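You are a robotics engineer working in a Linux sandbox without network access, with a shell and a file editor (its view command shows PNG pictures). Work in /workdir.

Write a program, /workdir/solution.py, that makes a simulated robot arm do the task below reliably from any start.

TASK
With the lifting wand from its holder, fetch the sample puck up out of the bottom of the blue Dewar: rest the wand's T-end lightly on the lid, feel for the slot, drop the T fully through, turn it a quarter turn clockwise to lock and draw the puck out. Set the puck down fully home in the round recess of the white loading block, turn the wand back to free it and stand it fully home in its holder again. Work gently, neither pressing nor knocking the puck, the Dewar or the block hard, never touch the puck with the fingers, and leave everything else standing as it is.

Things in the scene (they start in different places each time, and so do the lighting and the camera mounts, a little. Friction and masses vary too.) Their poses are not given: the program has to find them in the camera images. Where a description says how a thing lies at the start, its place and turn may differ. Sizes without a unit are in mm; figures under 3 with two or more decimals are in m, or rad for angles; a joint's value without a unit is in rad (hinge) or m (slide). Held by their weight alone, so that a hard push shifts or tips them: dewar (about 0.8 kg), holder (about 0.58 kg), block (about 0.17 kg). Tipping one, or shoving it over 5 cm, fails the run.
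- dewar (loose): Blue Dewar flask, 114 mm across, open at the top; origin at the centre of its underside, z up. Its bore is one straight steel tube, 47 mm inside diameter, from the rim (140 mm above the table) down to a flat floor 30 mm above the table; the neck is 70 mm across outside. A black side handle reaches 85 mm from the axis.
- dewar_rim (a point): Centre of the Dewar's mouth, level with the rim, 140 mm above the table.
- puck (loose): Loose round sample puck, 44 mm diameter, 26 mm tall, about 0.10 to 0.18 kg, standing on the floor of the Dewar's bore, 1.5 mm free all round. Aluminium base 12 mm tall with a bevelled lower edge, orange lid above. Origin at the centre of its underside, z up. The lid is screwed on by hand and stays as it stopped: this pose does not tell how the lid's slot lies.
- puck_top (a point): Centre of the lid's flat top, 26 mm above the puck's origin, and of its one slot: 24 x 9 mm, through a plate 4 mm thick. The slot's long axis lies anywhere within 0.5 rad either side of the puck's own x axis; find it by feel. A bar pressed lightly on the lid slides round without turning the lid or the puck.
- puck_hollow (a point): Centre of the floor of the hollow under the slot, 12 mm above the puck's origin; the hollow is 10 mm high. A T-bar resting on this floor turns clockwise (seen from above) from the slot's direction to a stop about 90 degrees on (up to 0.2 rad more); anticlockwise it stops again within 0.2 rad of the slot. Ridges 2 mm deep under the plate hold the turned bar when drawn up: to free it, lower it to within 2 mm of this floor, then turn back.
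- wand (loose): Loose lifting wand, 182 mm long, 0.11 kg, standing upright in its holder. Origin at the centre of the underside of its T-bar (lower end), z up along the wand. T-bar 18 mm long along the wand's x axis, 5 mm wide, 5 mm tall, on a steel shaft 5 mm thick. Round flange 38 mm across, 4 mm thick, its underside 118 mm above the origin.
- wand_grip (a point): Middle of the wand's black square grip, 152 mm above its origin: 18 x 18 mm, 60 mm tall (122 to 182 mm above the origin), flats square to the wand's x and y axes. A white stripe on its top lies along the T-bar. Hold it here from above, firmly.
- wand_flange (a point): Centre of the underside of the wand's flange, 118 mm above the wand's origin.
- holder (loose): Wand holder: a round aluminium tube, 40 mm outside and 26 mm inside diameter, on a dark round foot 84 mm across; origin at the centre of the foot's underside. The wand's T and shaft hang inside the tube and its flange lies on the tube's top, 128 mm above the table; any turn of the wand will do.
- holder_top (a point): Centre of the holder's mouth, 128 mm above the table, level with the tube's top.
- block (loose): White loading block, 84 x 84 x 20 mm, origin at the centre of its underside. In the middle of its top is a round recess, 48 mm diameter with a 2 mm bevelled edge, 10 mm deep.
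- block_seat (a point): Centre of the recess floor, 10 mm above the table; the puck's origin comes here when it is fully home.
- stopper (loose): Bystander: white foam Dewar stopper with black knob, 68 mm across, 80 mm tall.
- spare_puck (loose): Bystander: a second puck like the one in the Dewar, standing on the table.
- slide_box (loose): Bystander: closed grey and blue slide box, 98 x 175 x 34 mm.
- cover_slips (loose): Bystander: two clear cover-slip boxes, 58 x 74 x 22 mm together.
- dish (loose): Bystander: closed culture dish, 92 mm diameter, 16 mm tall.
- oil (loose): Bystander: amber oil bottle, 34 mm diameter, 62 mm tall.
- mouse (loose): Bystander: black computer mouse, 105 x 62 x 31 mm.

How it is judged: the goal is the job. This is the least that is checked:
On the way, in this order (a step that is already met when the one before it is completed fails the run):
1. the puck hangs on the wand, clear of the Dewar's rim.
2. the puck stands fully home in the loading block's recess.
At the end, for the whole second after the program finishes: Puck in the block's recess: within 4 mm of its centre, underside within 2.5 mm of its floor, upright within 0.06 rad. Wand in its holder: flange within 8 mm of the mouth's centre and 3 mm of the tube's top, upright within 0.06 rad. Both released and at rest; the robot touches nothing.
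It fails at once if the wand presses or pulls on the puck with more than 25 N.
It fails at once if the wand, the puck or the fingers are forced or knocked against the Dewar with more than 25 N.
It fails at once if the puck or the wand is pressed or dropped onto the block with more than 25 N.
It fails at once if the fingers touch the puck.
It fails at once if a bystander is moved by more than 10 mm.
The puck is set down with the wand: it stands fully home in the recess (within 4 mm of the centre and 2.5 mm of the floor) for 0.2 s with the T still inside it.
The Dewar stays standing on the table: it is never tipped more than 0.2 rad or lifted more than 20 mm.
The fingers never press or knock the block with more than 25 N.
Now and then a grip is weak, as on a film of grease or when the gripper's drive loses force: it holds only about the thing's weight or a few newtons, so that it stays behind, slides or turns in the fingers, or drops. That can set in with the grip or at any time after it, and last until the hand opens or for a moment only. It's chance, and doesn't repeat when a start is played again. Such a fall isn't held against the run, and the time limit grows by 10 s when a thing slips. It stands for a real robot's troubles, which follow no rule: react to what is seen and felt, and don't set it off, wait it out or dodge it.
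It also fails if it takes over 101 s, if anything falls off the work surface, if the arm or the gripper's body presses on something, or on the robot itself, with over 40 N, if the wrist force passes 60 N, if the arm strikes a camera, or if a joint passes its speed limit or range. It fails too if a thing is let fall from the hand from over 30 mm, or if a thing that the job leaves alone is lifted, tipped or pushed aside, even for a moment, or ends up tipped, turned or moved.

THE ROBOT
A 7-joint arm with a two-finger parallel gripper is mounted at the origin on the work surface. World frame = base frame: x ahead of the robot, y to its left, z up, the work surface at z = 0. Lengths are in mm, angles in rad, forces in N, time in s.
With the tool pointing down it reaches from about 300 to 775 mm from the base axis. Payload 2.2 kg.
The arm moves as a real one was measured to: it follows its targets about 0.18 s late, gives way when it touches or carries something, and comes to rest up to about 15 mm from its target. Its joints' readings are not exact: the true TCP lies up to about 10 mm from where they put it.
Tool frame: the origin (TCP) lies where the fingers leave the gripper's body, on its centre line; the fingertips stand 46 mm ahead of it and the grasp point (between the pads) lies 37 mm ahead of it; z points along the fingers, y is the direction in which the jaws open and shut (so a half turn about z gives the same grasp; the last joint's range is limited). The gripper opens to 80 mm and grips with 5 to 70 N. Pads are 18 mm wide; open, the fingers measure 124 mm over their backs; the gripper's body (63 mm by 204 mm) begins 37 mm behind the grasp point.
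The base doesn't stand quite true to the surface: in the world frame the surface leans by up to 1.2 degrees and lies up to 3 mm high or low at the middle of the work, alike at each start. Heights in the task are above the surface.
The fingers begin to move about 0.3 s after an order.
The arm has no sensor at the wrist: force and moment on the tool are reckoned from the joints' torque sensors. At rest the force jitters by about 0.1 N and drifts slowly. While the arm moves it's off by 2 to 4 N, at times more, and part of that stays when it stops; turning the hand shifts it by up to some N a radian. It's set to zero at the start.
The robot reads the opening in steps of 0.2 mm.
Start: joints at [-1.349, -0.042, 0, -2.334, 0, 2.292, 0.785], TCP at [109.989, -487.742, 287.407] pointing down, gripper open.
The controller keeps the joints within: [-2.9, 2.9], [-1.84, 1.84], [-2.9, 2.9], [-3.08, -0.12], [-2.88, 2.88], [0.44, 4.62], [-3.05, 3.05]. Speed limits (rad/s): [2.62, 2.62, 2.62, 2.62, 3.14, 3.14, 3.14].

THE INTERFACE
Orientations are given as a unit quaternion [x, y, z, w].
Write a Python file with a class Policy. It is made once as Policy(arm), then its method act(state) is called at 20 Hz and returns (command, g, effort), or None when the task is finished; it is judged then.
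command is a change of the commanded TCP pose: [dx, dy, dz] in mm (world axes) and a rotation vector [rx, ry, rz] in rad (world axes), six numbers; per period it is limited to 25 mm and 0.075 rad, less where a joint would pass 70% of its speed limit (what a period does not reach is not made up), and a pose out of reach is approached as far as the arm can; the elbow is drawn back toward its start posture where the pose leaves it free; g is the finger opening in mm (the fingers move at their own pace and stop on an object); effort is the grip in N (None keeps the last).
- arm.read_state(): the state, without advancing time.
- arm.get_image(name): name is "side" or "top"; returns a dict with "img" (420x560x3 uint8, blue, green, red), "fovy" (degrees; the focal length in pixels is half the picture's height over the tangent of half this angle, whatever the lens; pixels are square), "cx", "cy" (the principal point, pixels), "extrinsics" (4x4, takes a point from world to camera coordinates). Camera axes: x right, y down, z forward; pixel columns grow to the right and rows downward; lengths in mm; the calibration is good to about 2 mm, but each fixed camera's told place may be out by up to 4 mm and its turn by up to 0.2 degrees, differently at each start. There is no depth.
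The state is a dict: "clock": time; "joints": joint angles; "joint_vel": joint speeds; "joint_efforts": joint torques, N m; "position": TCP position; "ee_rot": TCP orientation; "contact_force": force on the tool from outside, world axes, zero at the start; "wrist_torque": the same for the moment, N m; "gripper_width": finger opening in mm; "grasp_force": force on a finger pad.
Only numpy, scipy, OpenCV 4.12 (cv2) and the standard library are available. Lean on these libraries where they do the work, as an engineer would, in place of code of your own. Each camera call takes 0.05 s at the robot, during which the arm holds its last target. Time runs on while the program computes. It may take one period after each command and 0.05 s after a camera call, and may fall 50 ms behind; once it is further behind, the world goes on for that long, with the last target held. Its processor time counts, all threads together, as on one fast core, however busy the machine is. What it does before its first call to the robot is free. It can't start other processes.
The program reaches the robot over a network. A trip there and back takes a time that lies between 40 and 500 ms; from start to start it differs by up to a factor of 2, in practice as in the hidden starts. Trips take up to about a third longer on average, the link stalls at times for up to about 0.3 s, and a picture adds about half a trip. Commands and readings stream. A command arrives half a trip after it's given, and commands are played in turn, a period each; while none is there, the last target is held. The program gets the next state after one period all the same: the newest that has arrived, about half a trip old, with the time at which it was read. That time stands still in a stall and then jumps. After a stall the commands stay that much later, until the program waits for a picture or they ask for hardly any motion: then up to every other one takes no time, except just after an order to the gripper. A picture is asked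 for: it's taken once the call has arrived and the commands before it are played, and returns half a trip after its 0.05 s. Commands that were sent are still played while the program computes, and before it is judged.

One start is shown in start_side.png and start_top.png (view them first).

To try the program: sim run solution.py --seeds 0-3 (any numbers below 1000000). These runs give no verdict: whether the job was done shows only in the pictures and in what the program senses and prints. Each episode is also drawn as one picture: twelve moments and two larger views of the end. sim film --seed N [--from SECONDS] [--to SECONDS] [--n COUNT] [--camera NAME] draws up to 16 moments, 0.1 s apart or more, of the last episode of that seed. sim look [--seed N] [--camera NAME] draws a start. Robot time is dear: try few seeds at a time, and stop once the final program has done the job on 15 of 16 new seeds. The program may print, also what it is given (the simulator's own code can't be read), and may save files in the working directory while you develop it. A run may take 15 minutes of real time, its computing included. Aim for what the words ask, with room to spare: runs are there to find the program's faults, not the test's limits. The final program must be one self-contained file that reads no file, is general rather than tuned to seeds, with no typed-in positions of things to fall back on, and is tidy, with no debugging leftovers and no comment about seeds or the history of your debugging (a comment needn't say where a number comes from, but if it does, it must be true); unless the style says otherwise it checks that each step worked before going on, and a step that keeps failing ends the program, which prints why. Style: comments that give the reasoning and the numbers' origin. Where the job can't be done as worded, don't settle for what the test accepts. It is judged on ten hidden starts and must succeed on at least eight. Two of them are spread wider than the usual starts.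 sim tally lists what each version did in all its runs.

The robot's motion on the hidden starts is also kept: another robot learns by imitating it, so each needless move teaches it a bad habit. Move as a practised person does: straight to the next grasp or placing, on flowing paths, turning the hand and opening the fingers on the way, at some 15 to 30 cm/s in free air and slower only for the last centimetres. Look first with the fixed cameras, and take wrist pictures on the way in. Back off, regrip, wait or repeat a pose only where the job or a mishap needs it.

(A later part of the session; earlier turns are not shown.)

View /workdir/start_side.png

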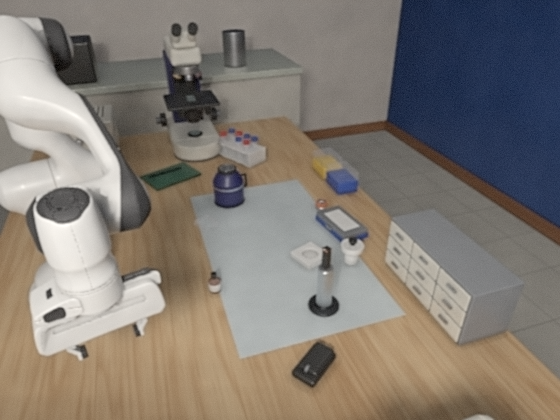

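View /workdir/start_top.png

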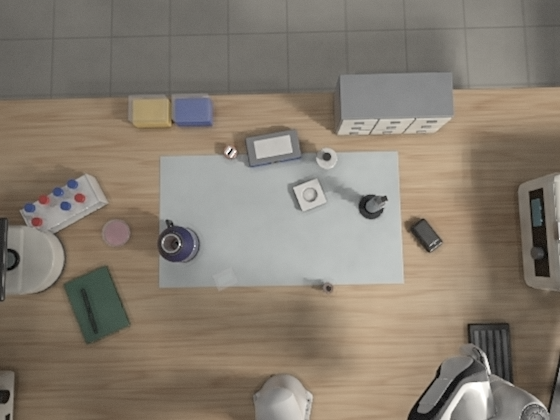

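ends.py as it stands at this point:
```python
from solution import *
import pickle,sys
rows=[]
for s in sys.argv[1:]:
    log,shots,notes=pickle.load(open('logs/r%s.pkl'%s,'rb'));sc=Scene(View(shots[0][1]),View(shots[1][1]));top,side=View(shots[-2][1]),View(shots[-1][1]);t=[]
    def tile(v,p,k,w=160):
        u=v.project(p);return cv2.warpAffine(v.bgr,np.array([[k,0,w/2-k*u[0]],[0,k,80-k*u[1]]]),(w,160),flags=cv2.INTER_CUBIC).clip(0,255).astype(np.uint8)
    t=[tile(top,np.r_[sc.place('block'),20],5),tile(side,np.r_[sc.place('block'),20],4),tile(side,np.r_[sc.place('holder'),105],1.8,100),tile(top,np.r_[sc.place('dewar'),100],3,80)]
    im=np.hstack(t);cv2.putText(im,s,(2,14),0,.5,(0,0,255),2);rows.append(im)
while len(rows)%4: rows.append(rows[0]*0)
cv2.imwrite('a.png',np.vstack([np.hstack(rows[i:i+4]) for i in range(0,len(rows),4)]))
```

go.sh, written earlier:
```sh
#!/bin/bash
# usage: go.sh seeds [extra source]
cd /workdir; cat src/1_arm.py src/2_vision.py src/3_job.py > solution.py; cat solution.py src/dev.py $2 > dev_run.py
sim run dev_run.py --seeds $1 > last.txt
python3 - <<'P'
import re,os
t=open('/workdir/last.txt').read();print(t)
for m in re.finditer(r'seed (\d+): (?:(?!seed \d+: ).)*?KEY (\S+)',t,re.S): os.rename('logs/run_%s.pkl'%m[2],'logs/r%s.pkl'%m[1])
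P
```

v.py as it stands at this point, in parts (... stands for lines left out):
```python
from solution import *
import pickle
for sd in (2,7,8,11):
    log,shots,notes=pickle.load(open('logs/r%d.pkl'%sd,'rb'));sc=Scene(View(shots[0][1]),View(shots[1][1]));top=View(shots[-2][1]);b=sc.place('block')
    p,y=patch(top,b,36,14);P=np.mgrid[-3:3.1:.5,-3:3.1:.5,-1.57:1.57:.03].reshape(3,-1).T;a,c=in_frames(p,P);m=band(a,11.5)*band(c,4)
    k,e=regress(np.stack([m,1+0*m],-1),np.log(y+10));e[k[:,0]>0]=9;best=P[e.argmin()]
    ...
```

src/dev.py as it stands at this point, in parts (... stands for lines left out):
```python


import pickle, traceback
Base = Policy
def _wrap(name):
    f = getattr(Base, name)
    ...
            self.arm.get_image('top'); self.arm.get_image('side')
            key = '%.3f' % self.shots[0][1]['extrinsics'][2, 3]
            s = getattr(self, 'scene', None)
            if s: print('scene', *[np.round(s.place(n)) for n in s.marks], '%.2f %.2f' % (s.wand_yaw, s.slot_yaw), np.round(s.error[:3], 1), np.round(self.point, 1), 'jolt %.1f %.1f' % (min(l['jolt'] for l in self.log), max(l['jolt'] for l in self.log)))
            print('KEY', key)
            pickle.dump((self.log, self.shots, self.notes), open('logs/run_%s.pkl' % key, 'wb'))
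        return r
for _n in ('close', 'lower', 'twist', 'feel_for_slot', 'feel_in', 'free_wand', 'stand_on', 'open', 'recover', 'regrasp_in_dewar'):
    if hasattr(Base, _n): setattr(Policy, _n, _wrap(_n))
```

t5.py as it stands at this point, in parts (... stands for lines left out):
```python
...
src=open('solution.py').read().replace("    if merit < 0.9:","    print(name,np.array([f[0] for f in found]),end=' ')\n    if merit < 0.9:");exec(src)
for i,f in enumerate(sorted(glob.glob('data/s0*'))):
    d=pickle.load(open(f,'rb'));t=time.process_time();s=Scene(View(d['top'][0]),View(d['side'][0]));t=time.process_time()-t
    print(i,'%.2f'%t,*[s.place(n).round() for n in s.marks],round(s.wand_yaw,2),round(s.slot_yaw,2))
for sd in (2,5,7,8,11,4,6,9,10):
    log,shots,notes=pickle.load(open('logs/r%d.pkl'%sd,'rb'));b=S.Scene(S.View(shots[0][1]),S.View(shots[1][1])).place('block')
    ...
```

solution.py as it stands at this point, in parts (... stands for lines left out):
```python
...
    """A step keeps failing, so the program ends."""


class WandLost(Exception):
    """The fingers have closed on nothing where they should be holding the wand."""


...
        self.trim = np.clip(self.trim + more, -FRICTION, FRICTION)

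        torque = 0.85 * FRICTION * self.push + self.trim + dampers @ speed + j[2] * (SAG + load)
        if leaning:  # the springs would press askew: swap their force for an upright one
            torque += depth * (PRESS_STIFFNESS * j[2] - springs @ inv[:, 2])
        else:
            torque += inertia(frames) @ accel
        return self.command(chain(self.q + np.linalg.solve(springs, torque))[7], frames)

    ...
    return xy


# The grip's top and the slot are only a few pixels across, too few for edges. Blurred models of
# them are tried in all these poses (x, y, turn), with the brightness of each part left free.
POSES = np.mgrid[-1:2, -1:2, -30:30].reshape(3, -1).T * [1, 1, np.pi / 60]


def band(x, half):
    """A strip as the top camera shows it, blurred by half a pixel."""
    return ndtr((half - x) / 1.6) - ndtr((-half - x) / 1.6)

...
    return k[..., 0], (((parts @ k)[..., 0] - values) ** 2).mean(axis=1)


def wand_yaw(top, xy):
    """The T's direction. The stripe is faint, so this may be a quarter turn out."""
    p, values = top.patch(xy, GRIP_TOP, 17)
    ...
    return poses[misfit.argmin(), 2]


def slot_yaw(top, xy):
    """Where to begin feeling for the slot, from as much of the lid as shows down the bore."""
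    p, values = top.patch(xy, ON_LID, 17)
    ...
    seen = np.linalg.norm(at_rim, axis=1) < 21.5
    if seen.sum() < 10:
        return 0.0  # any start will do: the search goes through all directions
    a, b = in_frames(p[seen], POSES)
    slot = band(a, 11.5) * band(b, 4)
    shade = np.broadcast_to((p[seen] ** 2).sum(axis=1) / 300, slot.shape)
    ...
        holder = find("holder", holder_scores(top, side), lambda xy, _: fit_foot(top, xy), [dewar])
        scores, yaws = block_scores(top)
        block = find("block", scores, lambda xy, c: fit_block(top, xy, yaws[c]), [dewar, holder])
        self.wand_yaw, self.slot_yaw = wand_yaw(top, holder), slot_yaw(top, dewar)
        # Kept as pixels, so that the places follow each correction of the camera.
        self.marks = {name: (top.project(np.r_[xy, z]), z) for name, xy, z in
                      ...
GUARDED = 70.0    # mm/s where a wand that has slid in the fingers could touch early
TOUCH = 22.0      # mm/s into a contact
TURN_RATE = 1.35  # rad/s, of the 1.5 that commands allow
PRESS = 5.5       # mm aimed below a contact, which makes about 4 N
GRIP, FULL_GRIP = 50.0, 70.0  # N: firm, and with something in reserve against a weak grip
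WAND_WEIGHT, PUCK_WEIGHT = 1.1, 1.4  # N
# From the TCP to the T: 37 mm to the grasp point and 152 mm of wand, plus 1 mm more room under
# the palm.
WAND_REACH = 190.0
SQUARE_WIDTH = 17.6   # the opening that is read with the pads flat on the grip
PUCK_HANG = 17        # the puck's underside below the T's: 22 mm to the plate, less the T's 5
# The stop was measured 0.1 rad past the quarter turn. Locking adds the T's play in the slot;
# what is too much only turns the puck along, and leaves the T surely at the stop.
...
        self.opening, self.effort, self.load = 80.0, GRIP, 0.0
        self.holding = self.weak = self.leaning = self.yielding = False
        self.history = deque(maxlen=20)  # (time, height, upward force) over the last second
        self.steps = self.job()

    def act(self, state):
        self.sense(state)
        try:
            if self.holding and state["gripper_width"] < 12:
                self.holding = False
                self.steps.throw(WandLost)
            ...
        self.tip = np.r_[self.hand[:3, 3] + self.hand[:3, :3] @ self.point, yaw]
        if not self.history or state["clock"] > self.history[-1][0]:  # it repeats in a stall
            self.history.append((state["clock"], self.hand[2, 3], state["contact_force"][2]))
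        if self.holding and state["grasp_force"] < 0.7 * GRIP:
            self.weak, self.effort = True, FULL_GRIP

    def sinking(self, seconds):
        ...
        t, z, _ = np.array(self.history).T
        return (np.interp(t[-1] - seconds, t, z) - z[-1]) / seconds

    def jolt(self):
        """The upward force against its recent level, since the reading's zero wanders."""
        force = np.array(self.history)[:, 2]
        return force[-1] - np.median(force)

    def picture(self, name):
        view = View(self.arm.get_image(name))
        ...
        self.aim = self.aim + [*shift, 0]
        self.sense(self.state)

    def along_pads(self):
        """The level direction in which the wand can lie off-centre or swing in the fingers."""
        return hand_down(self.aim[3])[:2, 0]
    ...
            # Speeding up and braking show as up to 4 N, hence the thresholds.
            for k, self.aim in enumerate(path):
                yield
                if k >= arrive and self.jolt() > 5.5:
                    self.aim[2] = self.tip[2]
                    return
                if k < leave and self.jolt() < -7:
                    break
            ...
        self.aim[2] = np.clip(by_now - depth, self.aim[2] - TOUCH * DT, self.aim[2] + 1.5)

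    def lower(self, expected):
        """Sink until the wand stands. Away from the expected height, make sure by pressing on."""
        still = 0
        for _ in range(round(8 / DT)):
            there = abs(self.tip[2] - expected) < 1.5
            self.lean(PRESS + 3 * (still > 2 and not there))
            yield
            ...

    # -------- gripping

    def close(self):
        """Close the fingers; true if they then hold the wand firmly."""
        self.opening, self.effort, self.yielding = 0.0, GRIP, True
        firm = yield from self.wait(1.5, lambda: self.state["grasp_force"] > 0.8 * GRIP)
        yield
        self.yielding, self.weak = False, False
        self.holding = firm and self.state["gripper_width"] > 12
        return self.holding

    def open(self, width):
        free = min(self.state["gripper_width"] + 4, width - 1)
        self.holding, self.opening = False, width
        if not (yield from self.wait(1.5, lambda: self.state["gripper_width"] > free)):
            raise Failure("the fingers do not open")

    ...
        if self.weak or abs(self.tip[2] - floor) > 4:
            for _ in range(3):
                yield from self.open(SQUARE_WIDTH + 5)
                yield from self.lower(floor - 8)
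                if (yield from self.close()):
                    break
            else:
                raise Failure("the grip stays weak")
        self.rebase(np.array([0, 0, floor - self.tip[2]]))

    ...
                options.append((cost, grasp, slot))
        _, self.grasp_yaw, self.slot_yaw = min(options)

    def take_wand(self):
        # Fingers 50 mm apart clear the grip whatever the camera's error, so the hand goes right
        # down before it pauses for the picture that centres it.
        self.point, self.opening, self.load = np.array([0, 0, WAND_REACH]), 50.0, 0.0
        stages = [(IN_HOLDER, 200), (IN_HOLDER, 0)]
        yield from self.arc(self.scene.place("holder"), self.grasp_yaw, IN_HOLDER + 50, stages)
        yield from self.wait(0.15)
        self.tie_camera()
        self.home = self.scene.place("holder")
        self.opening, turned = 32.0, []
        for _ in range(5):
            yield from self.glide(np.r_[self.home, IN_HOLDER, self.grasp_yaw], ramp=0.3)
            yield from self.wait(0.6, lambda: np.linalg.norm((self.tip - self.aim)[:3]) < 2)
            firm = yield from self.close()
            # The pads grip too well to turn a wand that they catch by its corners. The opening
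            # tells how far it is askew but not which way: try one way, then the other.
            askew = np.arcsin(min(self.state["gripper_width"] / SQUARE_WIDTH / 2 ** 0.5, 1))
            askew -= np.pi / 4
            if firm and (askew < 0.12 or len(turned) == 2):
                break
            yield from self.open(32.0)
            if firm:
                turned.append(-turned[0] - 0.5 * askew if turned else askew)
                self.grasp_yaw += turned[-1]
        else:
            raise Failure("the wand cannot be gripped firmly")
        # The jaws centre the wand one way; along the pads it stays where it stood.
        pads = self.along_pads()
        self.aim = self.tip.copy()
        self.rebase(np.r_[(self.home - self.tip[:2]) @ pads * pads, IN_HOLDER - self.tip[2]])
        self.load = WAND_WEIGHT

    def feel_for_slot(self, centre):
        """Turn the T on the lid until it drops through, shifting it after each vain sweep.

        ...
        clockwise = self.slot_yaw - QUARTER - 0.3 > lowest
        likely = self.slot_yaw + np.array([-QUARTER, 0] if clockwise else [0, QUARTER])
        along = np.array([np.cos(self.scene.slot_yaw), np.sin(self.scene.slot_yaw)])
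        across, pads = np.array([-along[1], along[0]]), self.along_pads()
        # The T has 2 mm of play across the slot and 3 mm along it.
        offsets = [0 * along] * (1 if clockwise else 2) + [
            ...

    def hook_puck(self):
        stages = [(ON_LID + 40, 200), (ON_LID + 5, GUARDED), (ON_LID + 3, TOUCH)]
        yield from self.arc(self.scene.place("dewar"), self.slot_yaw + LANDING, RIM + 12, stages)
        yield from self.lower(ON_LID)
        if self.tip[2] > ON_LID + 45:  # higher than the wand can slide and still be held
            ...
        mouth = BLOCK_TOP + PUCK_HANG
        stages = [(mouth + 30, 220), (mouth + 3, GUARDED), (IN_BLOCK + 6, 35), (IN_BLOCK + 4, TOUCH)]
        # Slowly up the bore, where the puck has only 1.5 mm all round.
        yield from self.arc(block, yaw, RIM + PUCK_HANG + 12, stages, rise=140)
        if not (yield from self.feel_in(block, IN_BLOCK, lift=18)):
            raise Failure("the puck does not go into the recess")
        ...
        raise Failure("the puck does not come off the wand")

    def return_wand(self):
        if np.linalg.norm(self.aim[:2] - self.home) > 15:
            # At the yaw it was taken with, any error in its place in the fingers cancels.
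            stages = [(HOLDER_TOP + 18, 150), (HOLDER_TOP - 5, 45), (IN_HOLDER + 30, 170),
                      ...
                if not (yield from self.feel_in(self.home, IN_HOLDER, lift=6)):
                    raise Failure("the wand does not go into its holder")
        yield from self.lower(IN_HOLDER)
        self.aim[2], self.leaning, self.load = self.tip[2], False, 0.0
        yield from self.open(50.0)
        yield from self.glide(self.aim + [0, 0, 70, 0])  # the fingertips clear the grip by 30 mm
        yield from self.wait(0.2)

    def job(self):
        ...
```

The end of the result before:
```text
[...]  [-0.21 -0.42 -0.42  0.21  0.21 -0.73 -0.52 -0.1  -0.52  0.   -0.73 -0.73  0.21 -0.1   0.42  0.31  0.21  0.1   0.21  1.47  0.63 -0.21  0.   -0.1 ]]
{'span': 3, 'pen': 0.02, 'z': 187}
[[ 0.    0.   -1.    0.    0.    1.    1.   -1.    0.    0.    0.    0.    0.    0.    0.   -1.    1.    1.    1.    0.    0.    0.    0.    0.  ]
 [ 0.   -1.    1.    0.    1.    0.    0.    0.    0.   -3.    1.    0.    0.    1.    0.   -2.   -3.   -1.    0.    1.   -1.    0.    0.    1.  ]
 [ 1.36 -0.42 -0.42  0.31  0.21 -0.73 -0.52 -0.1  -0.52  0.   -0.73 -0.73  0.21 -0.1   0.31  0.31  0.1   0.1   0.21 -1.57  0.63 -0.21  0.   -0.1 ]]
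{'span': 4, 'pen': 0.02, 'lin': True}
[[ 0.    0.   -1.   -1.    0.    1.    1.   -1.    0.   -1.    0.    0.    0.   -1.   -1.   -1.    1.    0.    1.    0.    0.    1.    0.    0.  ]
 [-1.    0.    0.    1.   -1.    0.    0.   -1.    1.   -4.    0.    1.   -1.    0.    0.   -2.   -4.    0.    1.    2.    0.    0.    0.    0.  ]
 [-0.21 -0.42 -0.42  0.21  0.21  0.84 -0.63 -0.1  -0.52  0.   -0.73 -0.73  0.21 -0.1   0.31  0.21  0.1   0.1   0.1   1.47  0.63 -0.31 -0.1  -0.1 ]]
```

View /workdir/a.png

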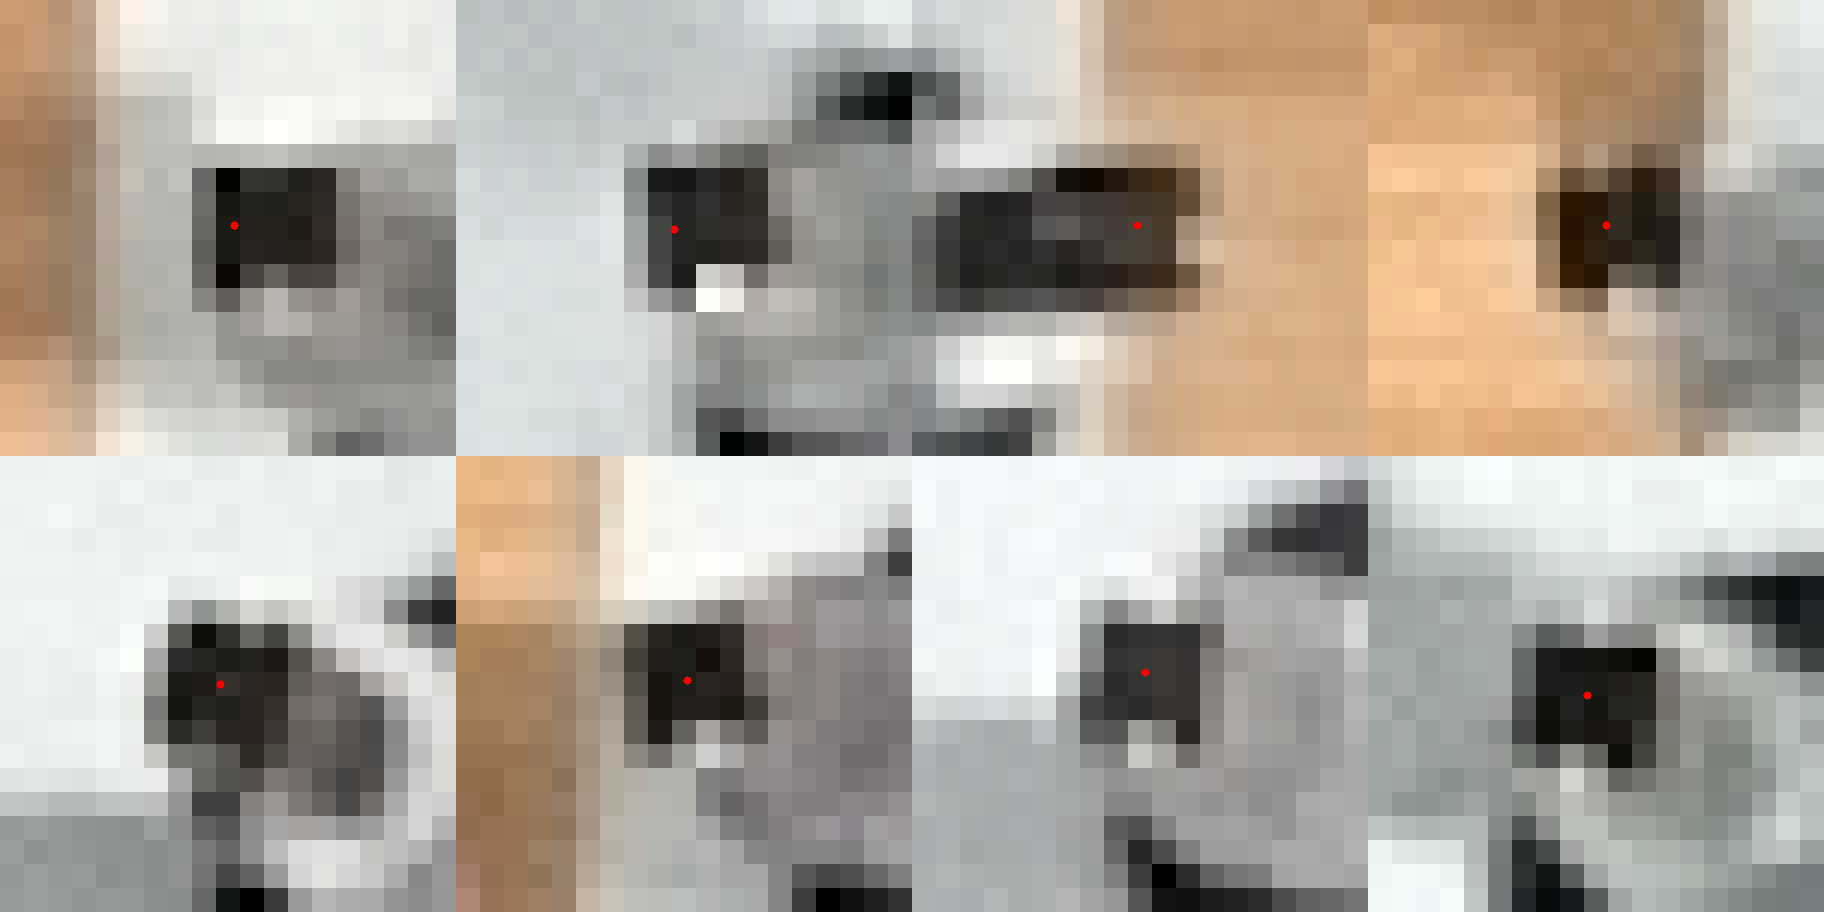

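```bash
cd /workdir; cat > v.py <<'E'
from solution import *
import pickle,sys
R=[]
for sd in (9,4,10,6):
  log,shots,notes=pickle.load(open('logs/r%d.pkl'%sd,'rb'))
  for n,im,st,w in shots[2:-2]:
    if n=='side':
        v=View(im);h=true_chain(st['joints'])[7];p=h[:3,3]+190*h[:3,2]
        d=p-v.eye;d[2]=0;d/=np.linalg.norm(d);r=np.array([d[1],-d[0],0]);s=np.arange(-40,40,1/3);z=np.arange(200,-20,-1/3)
        P=p+s[None,:,None]*r-z[:,None,None]*h[:3,2]
        im=cv2.remap(v.bgr,v.project(P).astype(np.float32),None,cv2.INTER_CUBIC).clip(0,255).astype(np.uint8);im[::8,120]=(0,0,255);cv2.putText(im,'%d  %.2f'%(sd,r@h[:3,0]),(2,20),0,.7,(0,0,255),2);R.append(im)
cv2.imwrite('a.png',np.hstack(R))
E
python3 v.py
```

View /workdir/a.png

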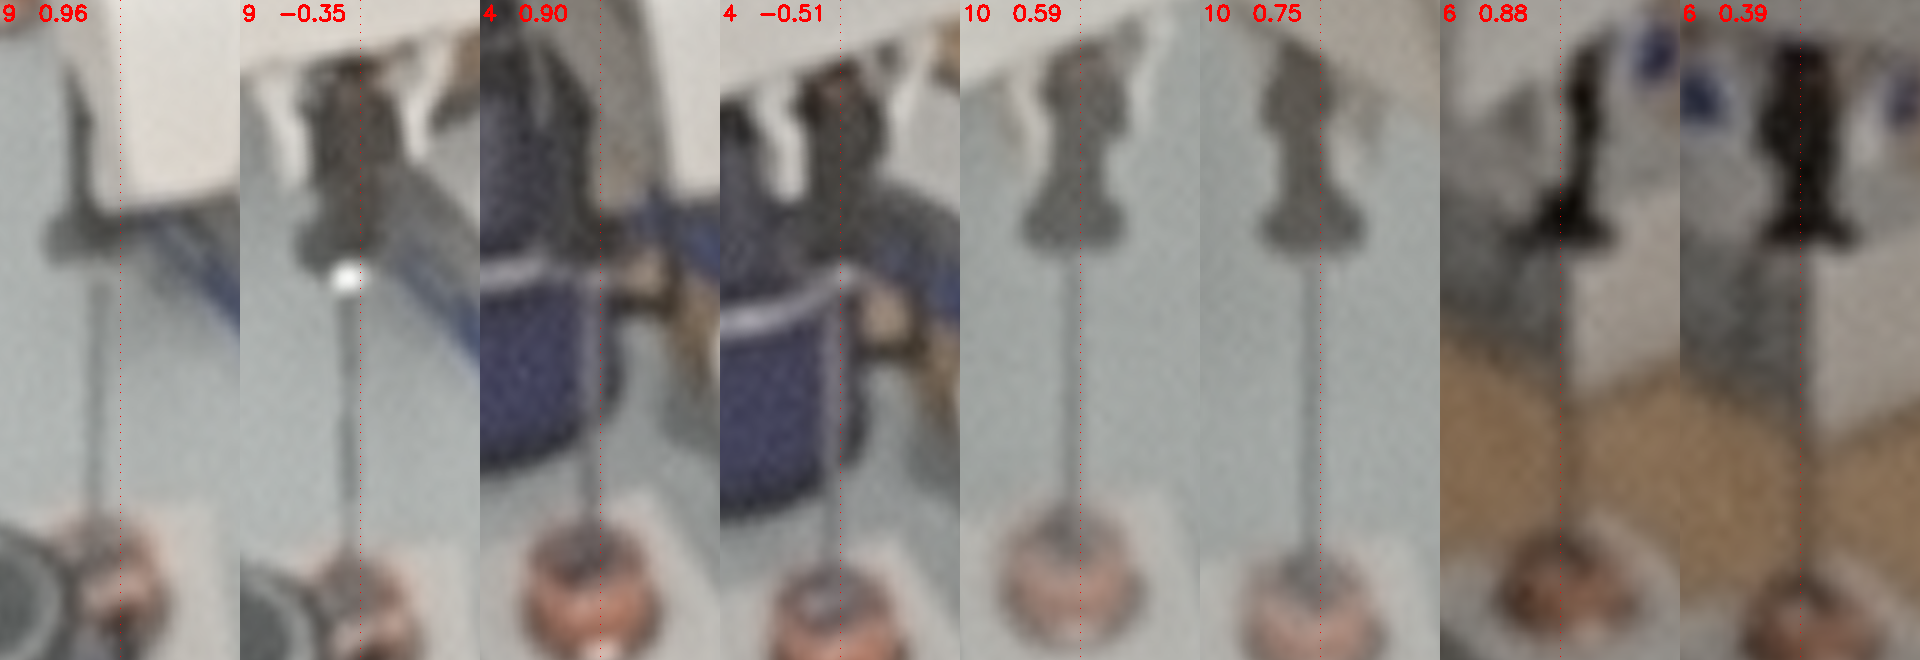

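```bash
cd /workdir; python3 - <<'E'
def sub(s,a,b):
    assert s.count(a)==1,(s.count(a),a); return s.replace(a,b)
s=open('src/1_arm.py').read()
s=sub(s,'''        if leaning:  # the springs would press askew: swap their force for an upright one
            torque += depth *''','''        if leaning:
            # The springs press askew. Half of their force is swapped for an upright one: more
            # would swing the T aside when it drops, for the depth is known only late.
            torque += 0.5 * depth *''')
s=sub(s,'''class WandLost(Exception):
    """The fingers have closed on nothing where they should be holding the wand."""''','''class WandLost(Exception):
    """The fingers have shut where they should be holding the wand."""''')
open('src/1_arm.py','w').write(s)

s=open('src/2_vision.py').read()
a=s.index('# The grip\'s top and the slot');b=s.index('def band')
s=s[:a]+'''# The grip's top and the slot are only a few pixels across, too few for edges. Blurred models of
# them are tried in many poses instead, with the brightness of each part left free.
def pose_grid(shifts, turns):
    return np.array(np.meshgrid(shifts, shifts, turns)).reshape(3, -1).T


'''+s[b:]
a=s.index('def wand_yaw');b=s.index('def slot_yaw')
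s=s[:a]+'''def fit_grip(top, xy):
    """The wand's offset from the holder's axis at xy, and the T's direction.

    The stripe is faint, so the direction may be a quarter turn out.
    """
    z = GRIP_TOP - 3  # the height at which the fitted offsets show no parallax
    p, values = top.patch(xy, z, 18)
    sector = np.arctan2(p[:, 1], p[:, 0])[:, None] / (2 * np.pi) * 7
    background = np.maximum(0, 1 - np.abs(wrap(sector - np.arange(7), 7)))

    def best(poses):
        a, b = in_frames(p, poses)
        face = body = band(a, 8.5) * band(b, 8.5)
        for depth in (20, 40, 58):  # the grip's sides, seen at a slant
            a2, b2 = in_frames(p - (top.eye[:2] - xy) * depth / (top.eye[2] - z), poses)
            body = np.maximum(body, band(a2, 8.5) * band(b2, 8.5))
        stripe = band(b, 1.5)  # it shows mostly as a bright notch at either end
        parts = np.stack([face, body - face, stripe * band(a, 8), stripe * band(a - 7.5, 2),
                          stripe * band(a + 7.5, 2)], -1)
        parts = np.concatenate([parts, (1 - body)[..., None] * background], -1)
        k, misfit = regress(parts, values)
        misfit *= 1 + 0.5 * (k[:, 3] + k[:, 4] < 0)  # dark notches are no stripe
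        misfit *= 1 + 0.02 * (poses[:, :2] ** 2).sum(axis=1)  # it mostly stands centred
        return poses[misfit.argmin()]

    pose = best(pose_grid(np.linspace(-4.5, 4.5, 9), np.arange(-12, 12) * np.pi / 24))
    pose = best(pose + pose_grid([-0.5, 0, 0.5], np.linspace(-0.09, 0.09, 7)))
    # An offset under half a pixel is likelier the fit's than the wand's.
    return pose[:2] * (np.linalg.norm(pose[:2]) > 1.5), pose[2]


'''+s[b:]
s=sub(s,"    a, b = in_frames(p[seen], POSES)","    poses = pose_grid([-1, 0, 1], np.arange(-30, 30) * np.pi / 60)\n    a, b = in_frames(p[seen], poses)").replace("POSES[","poses[")
s=sub(s,"        self.wand_yaw, self.slot_yaw = wand_yaw(top, holder), slot_yaw(top, dewar)","        self.wand_offset, self.wand_yaw = fit_grip(top, holder)\n        self.slot_yaw = slot_yaw(top, dewar)")
open('src/2_vision.py','w').write(s)

s=open('src/3_job.py').read()
s=sub(s,"PRESS = 5.5       # mm aimed below a contact, which makes about 4 N","PRESS = 5.0       # mm aimed below a contact, which makes 3 to 4 N")
s=sub(s,"WAND_WEIGHT, PUCK","WEAK_GRIP = 0.9 * GRIP  # a sound grip reads the ordered force to within a few percent\nWAND_WEIGHT, PUCK")
s=sub(s,'''        if self.holding and state["grasp_force"] < 0.7 * GRIP:
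            self.weak, self.effort = True, FULL_GRIP''','''        if self.holding and state["grasp_force"] < WEAK_GRIP:
            self.weak, self.effort = True, FULL_GRIP''')
s=sub(s,'''    def jolt(self):
        """The upward force against its recent level, since the reading's zero wanders."""
        force = np.array(self.history)[:, 2]
        return force[-1] - np.median(force)
''','''    def force_level(self):
        """The recent upward force. Its zero wanders, so only changes against this count."""
        return np.median(np.array(self.history)[:, 2])

    def force_above(self, level):
        return self.state["contact_force"][2] - level
''')
a=s.index('    def arc(');b=s.index('    def lean(')
s=s[:a]+'''    def plan_arc(self, xy, yaw, clear, stages, rise):
        """A path up, across and down through stages in one flow, sideways only above clear.

        Also gives the periods at which it leaves its column and arrives in the new one.
        """
        start, span = self.aim, [*xy, self.aim[2], yaw] - self.aim
        peak = max(clear + 20, start[2])
        up = start[2] + ease((peak - start[2]) / rise) * (peak - start[2])
        down = descent(peak, stages)
        seconds = max(np.linalg.norm(span[:2]) / CRUISE, abs(span[3]) / TURN_RATE)
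        across = ease(seconds, 1.3 if self.weak else 0.6)  # a weak grip lets the wand swing
        leave = np.sum(up < clear)
        arrive = leave + len(across)
        turn_down = max(arrive - np.sum(down > clear), len(up))
        length = max(turn_down + len(down), arrive)
        u = delayed(across, leave, length, 0)
        path = start + np.outer(u, span)
        path[:, 2] = delayed(up, 0, length, 0) + delayed(down, turn_down, length, peak) - peak
        radius = np.linalg.norm(path[:, :2], axis=1)  # bow round the base, 50 mm inside reach
        bow = max(min(350, radius[0], radius[-1]) - radius.min(), 0)
        path[:, :2] *= (1 + bow * np.sin(np.pi * u) / radius)[:, None]
        return path, leave, arrive

    def descend(self, path):
        """Follow a path down, ending early at a contact. Braking alone shows as up to 4 N."""
        for self.aim in path:
            yield
            if self.force_above(self.force_level()) > 5.5:
                self.aim[2] = self.tip[2]
                return

    def arc(self, xy, yaw, clear, stages, rise=CRUISE, floor=None):
        """Travel along such a path.

        floor is what the wand stands on at the start. If the grip weakens or the load snags
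        while the wand is still in its tube, it is set down there again before it can be lost.
        """
        for _ in range(4):
            self.leaning = False
            path, leave, arrive = self.plan_arc(xy, yaw, clear, stages, rise)
            for k, self.aim in enumerate(path[:arrive]):
                yield
                if floor is not None and k < leave and self.aim[2] < clear - 30:
                    # The puck and speeding up make up to 5 N; the Dewar lifts at 8 N more.
                    snag = self.load > WAND_WEIGHT and self.force_above(self.free_force) < -7
                    if self.weak or snag:
                        break
            else:
                self.free_force = self.force_level()
                yield from self.descend(path[arrive:])
                return
            yield from self.glide(np.r_[self.aim[:2], floor + 12, self.aim[3]], GUARDED)
            yield from self.lower(floor)
            yield from self.stand_on(floor)
            rise = GUARDED if snag else rise
        raise Failure("the wand keeps slipping or snagging on its way up")

'''+s[b:]
s=sub(s,'''Away from the expected height, make sure by pressing on."""''','''Above the expected height, make sure by pressing on."""''')
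s=sub(s,"there = abs(self.tip[2] - expected) < 1.5","there = self.tip[2] < expected + 1.5")
a=s.index('    def close(');b=s.index('    def open(')
s=s[:a]+'''    def close(self):
        """Close the fingers; true if there is something between them."""
        self.opening, self.effort, self.yielding = 0.0, GRIP, True
        yield from self.wait(2, lambda: self.state["grasp_force"] > 1
                             or self.state["gripper_width"] < EMPTY_WIDTH)
        yield from self.wait(0.1)  # for the force to build up
        self.holding = self.state["gripper_width"] > EMPTY_WIDTH
        self.yielding, self.weak = False, self.state["grasp_force"] < WEAK_GRIP
        return self.holding

'''+s[b:]
s=sub(s,"PUCK_HANG = 17 ","EMPTY_WIDTH = 12      # less than this and the grip is not between them\nPUCK_HANG = 17 ")
s=sub(s,'state["gripper_width"] < 12','state["gripper_width"] < EMPTY_WIDTH')
s=sub(s,'''        free = min(self.state["gripper_width"] + 4, width - 1)
        self.holding, self.opening = False, width
        if not (yield from self.wait(1.5, lambda: self.state["gripper_width"] > free)):''','''        """Open the fingers, going on as soon as they are wider than the grip."""
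        free = min(max(self.state["gripper_width"], SQUARE_WIDTH) + 4, width - 1)
        self.holding, self.opening = False, width
        if not (yield from self.wait(2, lambda: self.state["gripper_width"] > free)):''')
s=sub(s,'''                yield from self.lower(floor - 8)
                if (yield from self.close()):
                    break''','''                yield from self.lower(floor - 8)
                if not (yield from self.close()):
                    raise WandLost
                if not self.weak:
                    break''')
a=s.index('    def take_wand(');b=s.index('    def feel_for_slot(')
s=s[:a]+'''    def take_wand(self):
        # Fingers 50 mm apart clear the grip whatever the camera's error, so the hand goes right
        # down before it pauses for the picture that centres it.
        scene, self.opening, self.load = self.scene, 50.0, 0.0
        yield from self.arc(scene.place("holder") + scene.wand_offset, self.grasp_yaw,
                            IN_HOLDER + 50, [(IN_HOLDER, 200), (IN_HOLDER, 0)])
        yield from self.wait(0.15)
        self.tie_camera()
        self.home = scene.place("holder")
        wand, self.opening, turned = self.home + scene.wand_offset, 32.0, []
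        for _ in range(5):
            yield from self.glide(np.r_[wand, IN_HOLDER, self.grasp_yaw], ramp=0.3)
            if not (yield from self.close()):
                raise Failure("the wand is not in its holder")
            # The pads grip too well to turn a wand that they catch by its corners. The opening
            # tells how far it is askew but not which way: try one way, then the other.
            askew = np.arcsin(min(self.state["gripper_width"] / SQUARE_WIDTH / 2 ** 0.5, 1))
            askew -= np.pi / 4
            if askew < 0.12 and not self.weak:
                break
            if askew >= 0.12:
                turned.append(-np.sign(turned[-1]) * askew if turned else askew)
                self.grasp_yaw += turned[-1]
            yield from self.open(32.0)
        else:
            raise Failure("the wand cannot be gripped firmly")
        # The jaws centre the wand one way; along the pads it stays where it stood.
        pads = self.along_pads()
        self.aim = self.tip.copy()
        self.rebase(np.r_[(wand - self.tip[:2]) @ pads * pads, IN_HOLDER - self.tip[2]])
        self.load = WAND_WEIGHT

'''+s[b:]
s=sub(s,'''        across, pads = np.array([-along[1], along[0]]), self.along_pads()''','''        across = np.array([-along[1], along[0]])''')
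s=sub(s,'''self.slot_yaw + LANDING, RIM + 12, stages)''','''self.slot_yaw + LANDING, RIM + 12, stages,
                            floor=IN_HOLDER if self.near(self.home) else None)''')
s=sub(s,"stages, rise=140)","stages, rise=140, floor=IN_DEWAR)")
s=sub(s,"        if np.linalg.norm(self.aim[:2] - self.home) > 15:","        if not self.near(self.home):")
s=sub(s,"    def along_pads(self):",'''    def near(self, xy):
        """Is the T within a tube's width of xy?"""
        return np.linalg.norm(self.tip[:2] - xy) < 15

    def along_pads(self):''')
s=sub(s,"        self.aim[2], self.leaning, self.load = self.tip[2], False, 0.0","        self.aim[2], self.leaning = self.tip[2] - 1.5, False  # resting, but no longer sinking")
s=sub(s,"        yield from self.open(50.0)\n        yield from self.glide(self.aim + [0, 0, 70, 0])  # the fingertips clear the grip by 30 mm","        yield from self.open(50.0)\n        self.load = 0.0\n        yield from self.glide(self.aim + [0, 0, 75, 0])  # the fingertips clear the grip by 25 mm")
s=s[:s.index('    def job(')]+'''    def retake_in_dewar(self):
        """Grip the wand that stayed behind in the puck. It may lean, so the jaws open wide."""
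        xy, self.load = self.scene.place("dewar"), 0.0
        for yaw in (self.aim[3], self.aim[3] + QUARTER):  # they right it only if it leans their way
            yield from self.open(80.0)
            yield from self.arc(xy, yaw, IN_DEWAR + 55, [(IN_DEWAR, GUARDED), (IN_DEWAR, 0)])
            yield from self.wait(0.3)
            if self.tip[2] < IN_DEWAR + 5 and (yield from self.close()):
                self.load = WAND_WEIGHT
                yield from self.lower(IN_DEWAR)
                yield from self.stand_on(IN_DEWAR)
                return
        raise Failure("the wand stayed behind in the Dewar and cannot be gripped there")

    def recover(self, locked):
        """Get the wand back if it slid out of the fingers where a tube keeps it upright."""
        self.aim, self.leaning, self.weak = self.tip.copy(), False, False
        self.rebase(hand_down(self.aim[3]) @ ([0, 0, WAND_REACH] - self.point))
        if self.near(self.home):
            yield from self.open(50.0)
            yield from self.take_wand()
        elif locked and self.near(self.scene.place("dewar")):
            yield from self.retake_in_dewar()
        else:
            raise Failure("the wand has fallen out of the fingers and cannot be picked up")

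    def job(self):
        self.scene = Scene(self.picture("top"), self.picture("side"))
        self.plan_turns()
        yield from self.take_wand()
        todo, mishaps, lost = [self.hook_puck, self.seat_puck, self.free_wand, self.return_wand], 0, False
        while todo:
            try:
                if lost:
                    yield from self.recover(locked=todo[0] == self.seat_puck)
                    lost = False
                if (yield from todo[0]()) is not False:
                    todo.pop(0)
                    continue
                todo.insert(0, self.hook_puck)  # the puck stayed in the Dewar
            except WandLost:
                lost = True
            mishaps += 1
            if mishaps > 3:
                raise Failure("the wand or the puck keeps getting lost")
'''
s=sub(s,"        self.steps = self.job()","        self.free_force = 0.0  # the force reading when last in free air\n        self.steps = self.job()")
open('src/3_job.py','w').write(s)
s=open('src/dev.py').read().replace("self.jolt()","self.force_above(self.force_level())").replace("regrasp_in_dewar","retake_in_dewar").replace("(s.wand_yaw, s.slot_yaw),","(s.wand_yaw, s.slot_yaw), s.wand_offset,").replace("import pickle, traceback","import pickle, traceback\nnp.set_printoptions(suppress=True)").replace("'stand_on', ","")
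open('src/dev.py','w').write(s)
E
cat src/[123]*.py > solution.py; sed -i '/^for sd in/,$d; s/merit < 0.9/merit < 9.9/g; s/round(s.wand_yaw,2)/s.wand_offset,round(s.wand_yaw,2)/' t5.py; OMP_NUM_THREADS=1 python3 t5.py
./go.sh 9,12-15,17 | grep -v -E "KEY|drawn|printed|feel_|puck h"; python3 ends.py 9 12 13 14 15 17
```

View /workdir/a.png

```text
0 0.44 [ 526. -306.] [601. 248.] [506.  85.] [-0. -0.] 1.41 -0.37
1 0.40 [460. 148.] [ 475. -256.] [610. 134.] [ 0. -0.] -0.39 0.26
2 0.42 [519. -93.] [481. 307.] [ 507. -256.] [-0.  0.] -0.45 -0.05
3 0.48 [552. 274.] [ 682. -226.] [449.  56.] [0. 0.] 0.26 0.21
4 0.41 [714. -17.] [505. 329.] [ 690. -165.] [0. 0.] 0.23 0.21
5 0.40 [ 528. -238.] [622.   2.] [520. 163.] [0. 0.] -0.71 -0.63
6 0.39 [ 571. -205.] [599.   5.] [584. 390.] [0. 0.] -0.55 -0.21
7 0.40 [ 608. -227.] [500. 227.] [613.  -9.] [-0.  0.] -0.06 0.16
8 0.40 [439.  17.] [ 449. -320.] [583. 153.] [0. 0.] -0.49 0.26
9 0.39 [ 555. -259.] [594. 328.] [ 655. -136.] [ 0.   -3.88] 0.03 0.63
10 0.37 [ 581. -283.] [526. 355.] [576. -33.] [-0.  0.] -0.71 -0.89
11 0.41 [ 440. -115.] [ 582. -347.] [419. 190.] [0. 0.] -0.74 -0.63
12 0.42 [ 632. -209.] [615. 360.] [486. 148.] [ 0. -0.] 0.16 -0.37
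13 0.41 [ 472. -250.] [604. 191.] [697.  61.] [-0.  0.] -0.16 -0.89
14 0.42 [663. 271.] [ 578. -175.] [635.  97.] [0. 0.] 0.35 1.1
15 0.42 [653. 154.] [ 431. -182.] [475. 185.] [-0.5  -1.62] 0.33 -1.31
16 0.41 [ 396. -319.] [544. 256.] [629.  99.] [ 1.12 -3.88] 0.13 -0.58
17 0.41 [490. -89.] [ 568. -358.] [452. 232.] [ 0. -0.] 0.1 -0.05
18 0.41 [654.  76.] [ 555. -310.] [604. 332.] [0. 0.] 0.16 -0.26
19 0.38 [410. 308.] [ 531. -347.] [549.  92.] [0.   1.62] -1.63 -0.79
20 0.39 [465.  -0.] [ 590. -325.] [495. 331.] [ 0. -0.] 0.65 -0.1
21 0.40 [ 560. -157.] [563.  47.] [599. 195.] [0. 0.] -0.23 -1.41
22 0.39 [ 481. -270.] [470. -77.] [574. 375.] [-0.  0.] -0.03 -0.26
23 0.42 [684.  30.] [471. 340.] [ 638. -269.] [-0.  0.] -0.13 -0.42
seed 9: ran (30.23 s, 0.35 s of it while the program computed)
  peaks (forces smoothed over 0.04 s; joint_speed as a share of its limit): {'wrist_N': 4.19, 'joint_speed': 0.45}
      6.6 close True         err [ 0.7 -0.4] z 10.0 w 17.6 gf 50 q7 1.34
     11.6 lower              err [0.9 0.4] z 55.6 w 17.6 gf 50 q7 -0.98
     13.5 lower              err [ 0.3 -1.4] z 41.7 w 17.6 gf 50 q7 -0.22
     15.2 twist              err [ 0.4 -0.2] z 41.7 w 17.6 gf 50 q7 1.62
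     19.6 lower              err [ 0.6 -0.2] z 22.1 w 17.6 gf 50 q7 1.98
     21.3 twist              err [0.5 0.4] z 22.1 w 17.6 gf 50 q7 0.46
     22.2 free_wand          err [-0.8  0.1] z 37.2 w 17.6 gf 50 q7 0.39
     27.2 lower              err [ 0.7 -0.7] z 10.0 w 17.6 gf 50 q7 1.31
     27.7 open               err [ 0.8 -0.1] z 9.9 w 23.8 gf 0 q7 1.31
    scene [ 549. -261.] [587. 326.] [ 648. -138.] 0.03 0.58 [ 0.    -3.875] [ 1.1  2.9 -0.5] [ -0.6   0.  189.8] jolt -6.0 8.6
seed 12: ran (30.78 s, 0.38 s of it while the program computed)
  peaks (forces smoothed over 0.04 s; joint_speed as a share of its limit): {'wrist_N': 4.54, 'joint_speed': 0.46}
      6.9 close True         err [0.6 0.5] z 10.3 w 17.6 gf 50 q7 -0.35
     11.8 lower              err [0.6 0.9] z 55.7 w 17.6 gf 50 q7 -1.48
     13.4 lower              err [-0.1 -1.2] z 41.9 w 17.6 gf 50 q7 -0.98
     15.2 twist              err [-0.  -0.3] z 41.9 w 17.6 gf 50 q7 0.85
     20.6 lower              err [ 0.3 -0.1] z 22.0 w 17.6 gf 50 q7 1.61
     22.4 twist              err [0.5 0.7] z 21.9 w 17.6 gf 50 q7 -0.01
     23.4 free_wand          err [-0.9 -1.3] z 36.5 w 17.6 gf 50 q7 -0.05
     27.6 lower              err [ 0.3 -0.2] z 10.0 w 17.6 gf 50 q7 -0.38
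     28.1 open               err [ 0.2 -0.1] z 9.4 w 21.8 gf 0 q7 -0.39
    scene [ 632. -211.] [614. 358.] [485. 146.] 0.16 -0.37 [ 0. -0.] [ 0.9  0.2 -0.4] [ -0.4   0.  190.2] jolt -5.8 4.1
seed 13: ran (29.49 s, 0.36 s of it while the program computed)
  peaks (forces smoothed over 0.04 s; joint_speed as a share of its limit): {'wrist_N': 4.61, 'joint_speed': 0.46}
      6.2 close True         err [0.7 0.2] z 10.2 w 17.6 gf 50 q7 -0.28
     10.8 lower              err [ 0.5 -0.1] z 55.6 w 17.6 gf 50 q7 -1.12
     12.4 lower              err [ 1.1 -0.1] z 41.7 w 17.6 gf 50 q7 -0.65
     14.1 twist              err [ 0.4 -0.6] z 41.7 w 17.6 gf 50 q7 1.23
     19.3 lower              err [ 0.2 -0.5] z 22.2 w 17.6 gf 50 q7 1.91
     21.0 twist              err [0.1 0.1] z 22.1 w 17.6 gf 50 q7 0.36
     22.1 free_wand          err [-0.6  0.1] z 38.3 w 17.6 gf 50 q7 0.30
     26.2 lower              err [0.3 0.6] z 10.0 w 17.6 gf 50 q7 -0.30
     26.8 open               err [ 0.3 -0.2] z 8.7 w 24.7 gf 0 q7 -0.32
    scene [ 470. -251.] [601. 189.] [694.  59.] -0.13 -0.89 [-0.  0.] [0.7 1.  1.9] [ -0.3   0.  190.2] jolt -9.4 5.1
seed 14: ran (28.67 s, 0.38 s of it while the program computed)
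  peaks (forces smoothed over 0.04 s; joint_speed as a share of its limit): {'wrist_N': 6.18, 'joint_speed': 0.44}
      5.5 close True         err [-0.8 -0. ] z 10.1 w 17.9 gf 50 q7 0.18
     10.0 lower              err [1.8 0.6] z 55.7 w 17.9 gf 50 q7 -0.68
     11.7 lower              err [ 0.6 -0.5] z 42.0 w 17.9 gf 50 q7 -0.17
     13.5 twist              err [-0.3 -0.4] z 42.0 w 17.9 gf 49 q7 1.63
     18.2 lower              err [1.  0.4] z 21.9 w 17.9 gf 50 q7 1.49
     20.0 twist              err [0.4 1.1] z 22.1 w 17.9 gf 49 q7 -0.05
     21.0 free_wand          err [-0.9 -0.7] z 37.4 w 17.9 gf 49 q7 -0.10
     25.4 lower              err [ 0.2 -0.3] z 10.0 w 17.9 gf 50 q7 0.09
     26.0 open               err [-0.3  0.2] z 9.1 w 25.4 gf 0 q7 0.09
    scene [666. 267.] [ 580. -179.] [638.  93.] 0.36 1.20 [0. 0.] [ 1.7 -1.3  1.8] [  0.7  -0.  190. ] jolt -5.8 9.0
seed 15: ran (27.62 s, 0.28 s of it while the program computed)
  peaks (forces smoothed over 0.04 s; joint_speed as a share of its limit): {'wrist_N': 6.45, 'joint_speed': 0.46}
      4.8 close True         err [-0.5 -0.3] z 10.7 w 17.6 gf 50 q7 0.04
      9.4 lower              err [ 0.9 -0.3] z 55.8 w 17.6 gf 50 q7 -1.46
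     11.1 lower              err [0.5 0.9] z 42.0 w 17.6 gf 50 q7 -1.04
     12.8 twist              err [ 0.9 -0.8] z 42.0 w 17.6 gf 50 q7 0.74
     17.3 lower              err [ 1.3 -0.3] z 21.9 w 17.6 gf 50 q7 1.02
     19.0 twist              err [-0.1  1. ] z 21.9 w 17.6 gf 50 q7 -0.57
     19.9 free_wand          err [-1.9 -0.8] z 34.8 w 17.6 gf 50 q7 -0.64
     24.5 lower              err [-0.2 -0.2] z 10.1 w 17.6 gf 50 q7 0.04
     25.0 open               err [ 1.4 -0.4] z 9.8 w 23.1 gf 0 q7 0.03
    scene [653. 151.] [ 431. -184.] [475. 183.] 0.33 -1.31 [-0.625 -1.625] [1.1 0.  1.5] [  0.5   0.  190.6] jolt -7.3 6.8
seed 17: ran (29.41 s, 0.33 s of it while the program computed)
  peaks (forces smoothed over 0.04 s; joint_speed as a share of its limit): {'wrist_N': 5.53, 'joint_speed': 0.47}
      5.4 close True         err [-0.2  0.1] z 10.0 w 17.6 gf 50 q7 -1.40
      9.4 lower              err [ 0.8 -0.2] z 55.7 w 17.6 gf 50 q7 -1.63
     11.5 lower              err [1.1 0.6] z 41.9 w 17.6 gf 50 q7 -0.82
     13.2 twist              err [ 0.9 -0.7] z 41.8 w 17.6 gf 50 q7 1.06
     18.3 lower              err [0.8 0.4] z 22.1 w 17.6 gf 50 q7 1.78
     20.1 twist              err [0.1 0.4] z 22.0 w 17.6 gf 50 q7 0.16
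     20.9 free_wand          err [-1.2 -1.6] z 36.2 w 17.6 gf 50 q7 0.10
     26.4 lower              err [-0.5  1.7] z 10.1 w 17.6 gf 50 q7 -1.51
     26.9 open               err [0.  0.8] z 9.7 w 24.7 gf 0 q7 -1.50
    scene [495. -94.] [ 573. -363.] [456. 227.] 0.10 -0.05 [ 0. -0.] [ 2.4 -2.1  0.3] [ -0.2   0.  189.9] jolt -7.2 13.8
6 run
```

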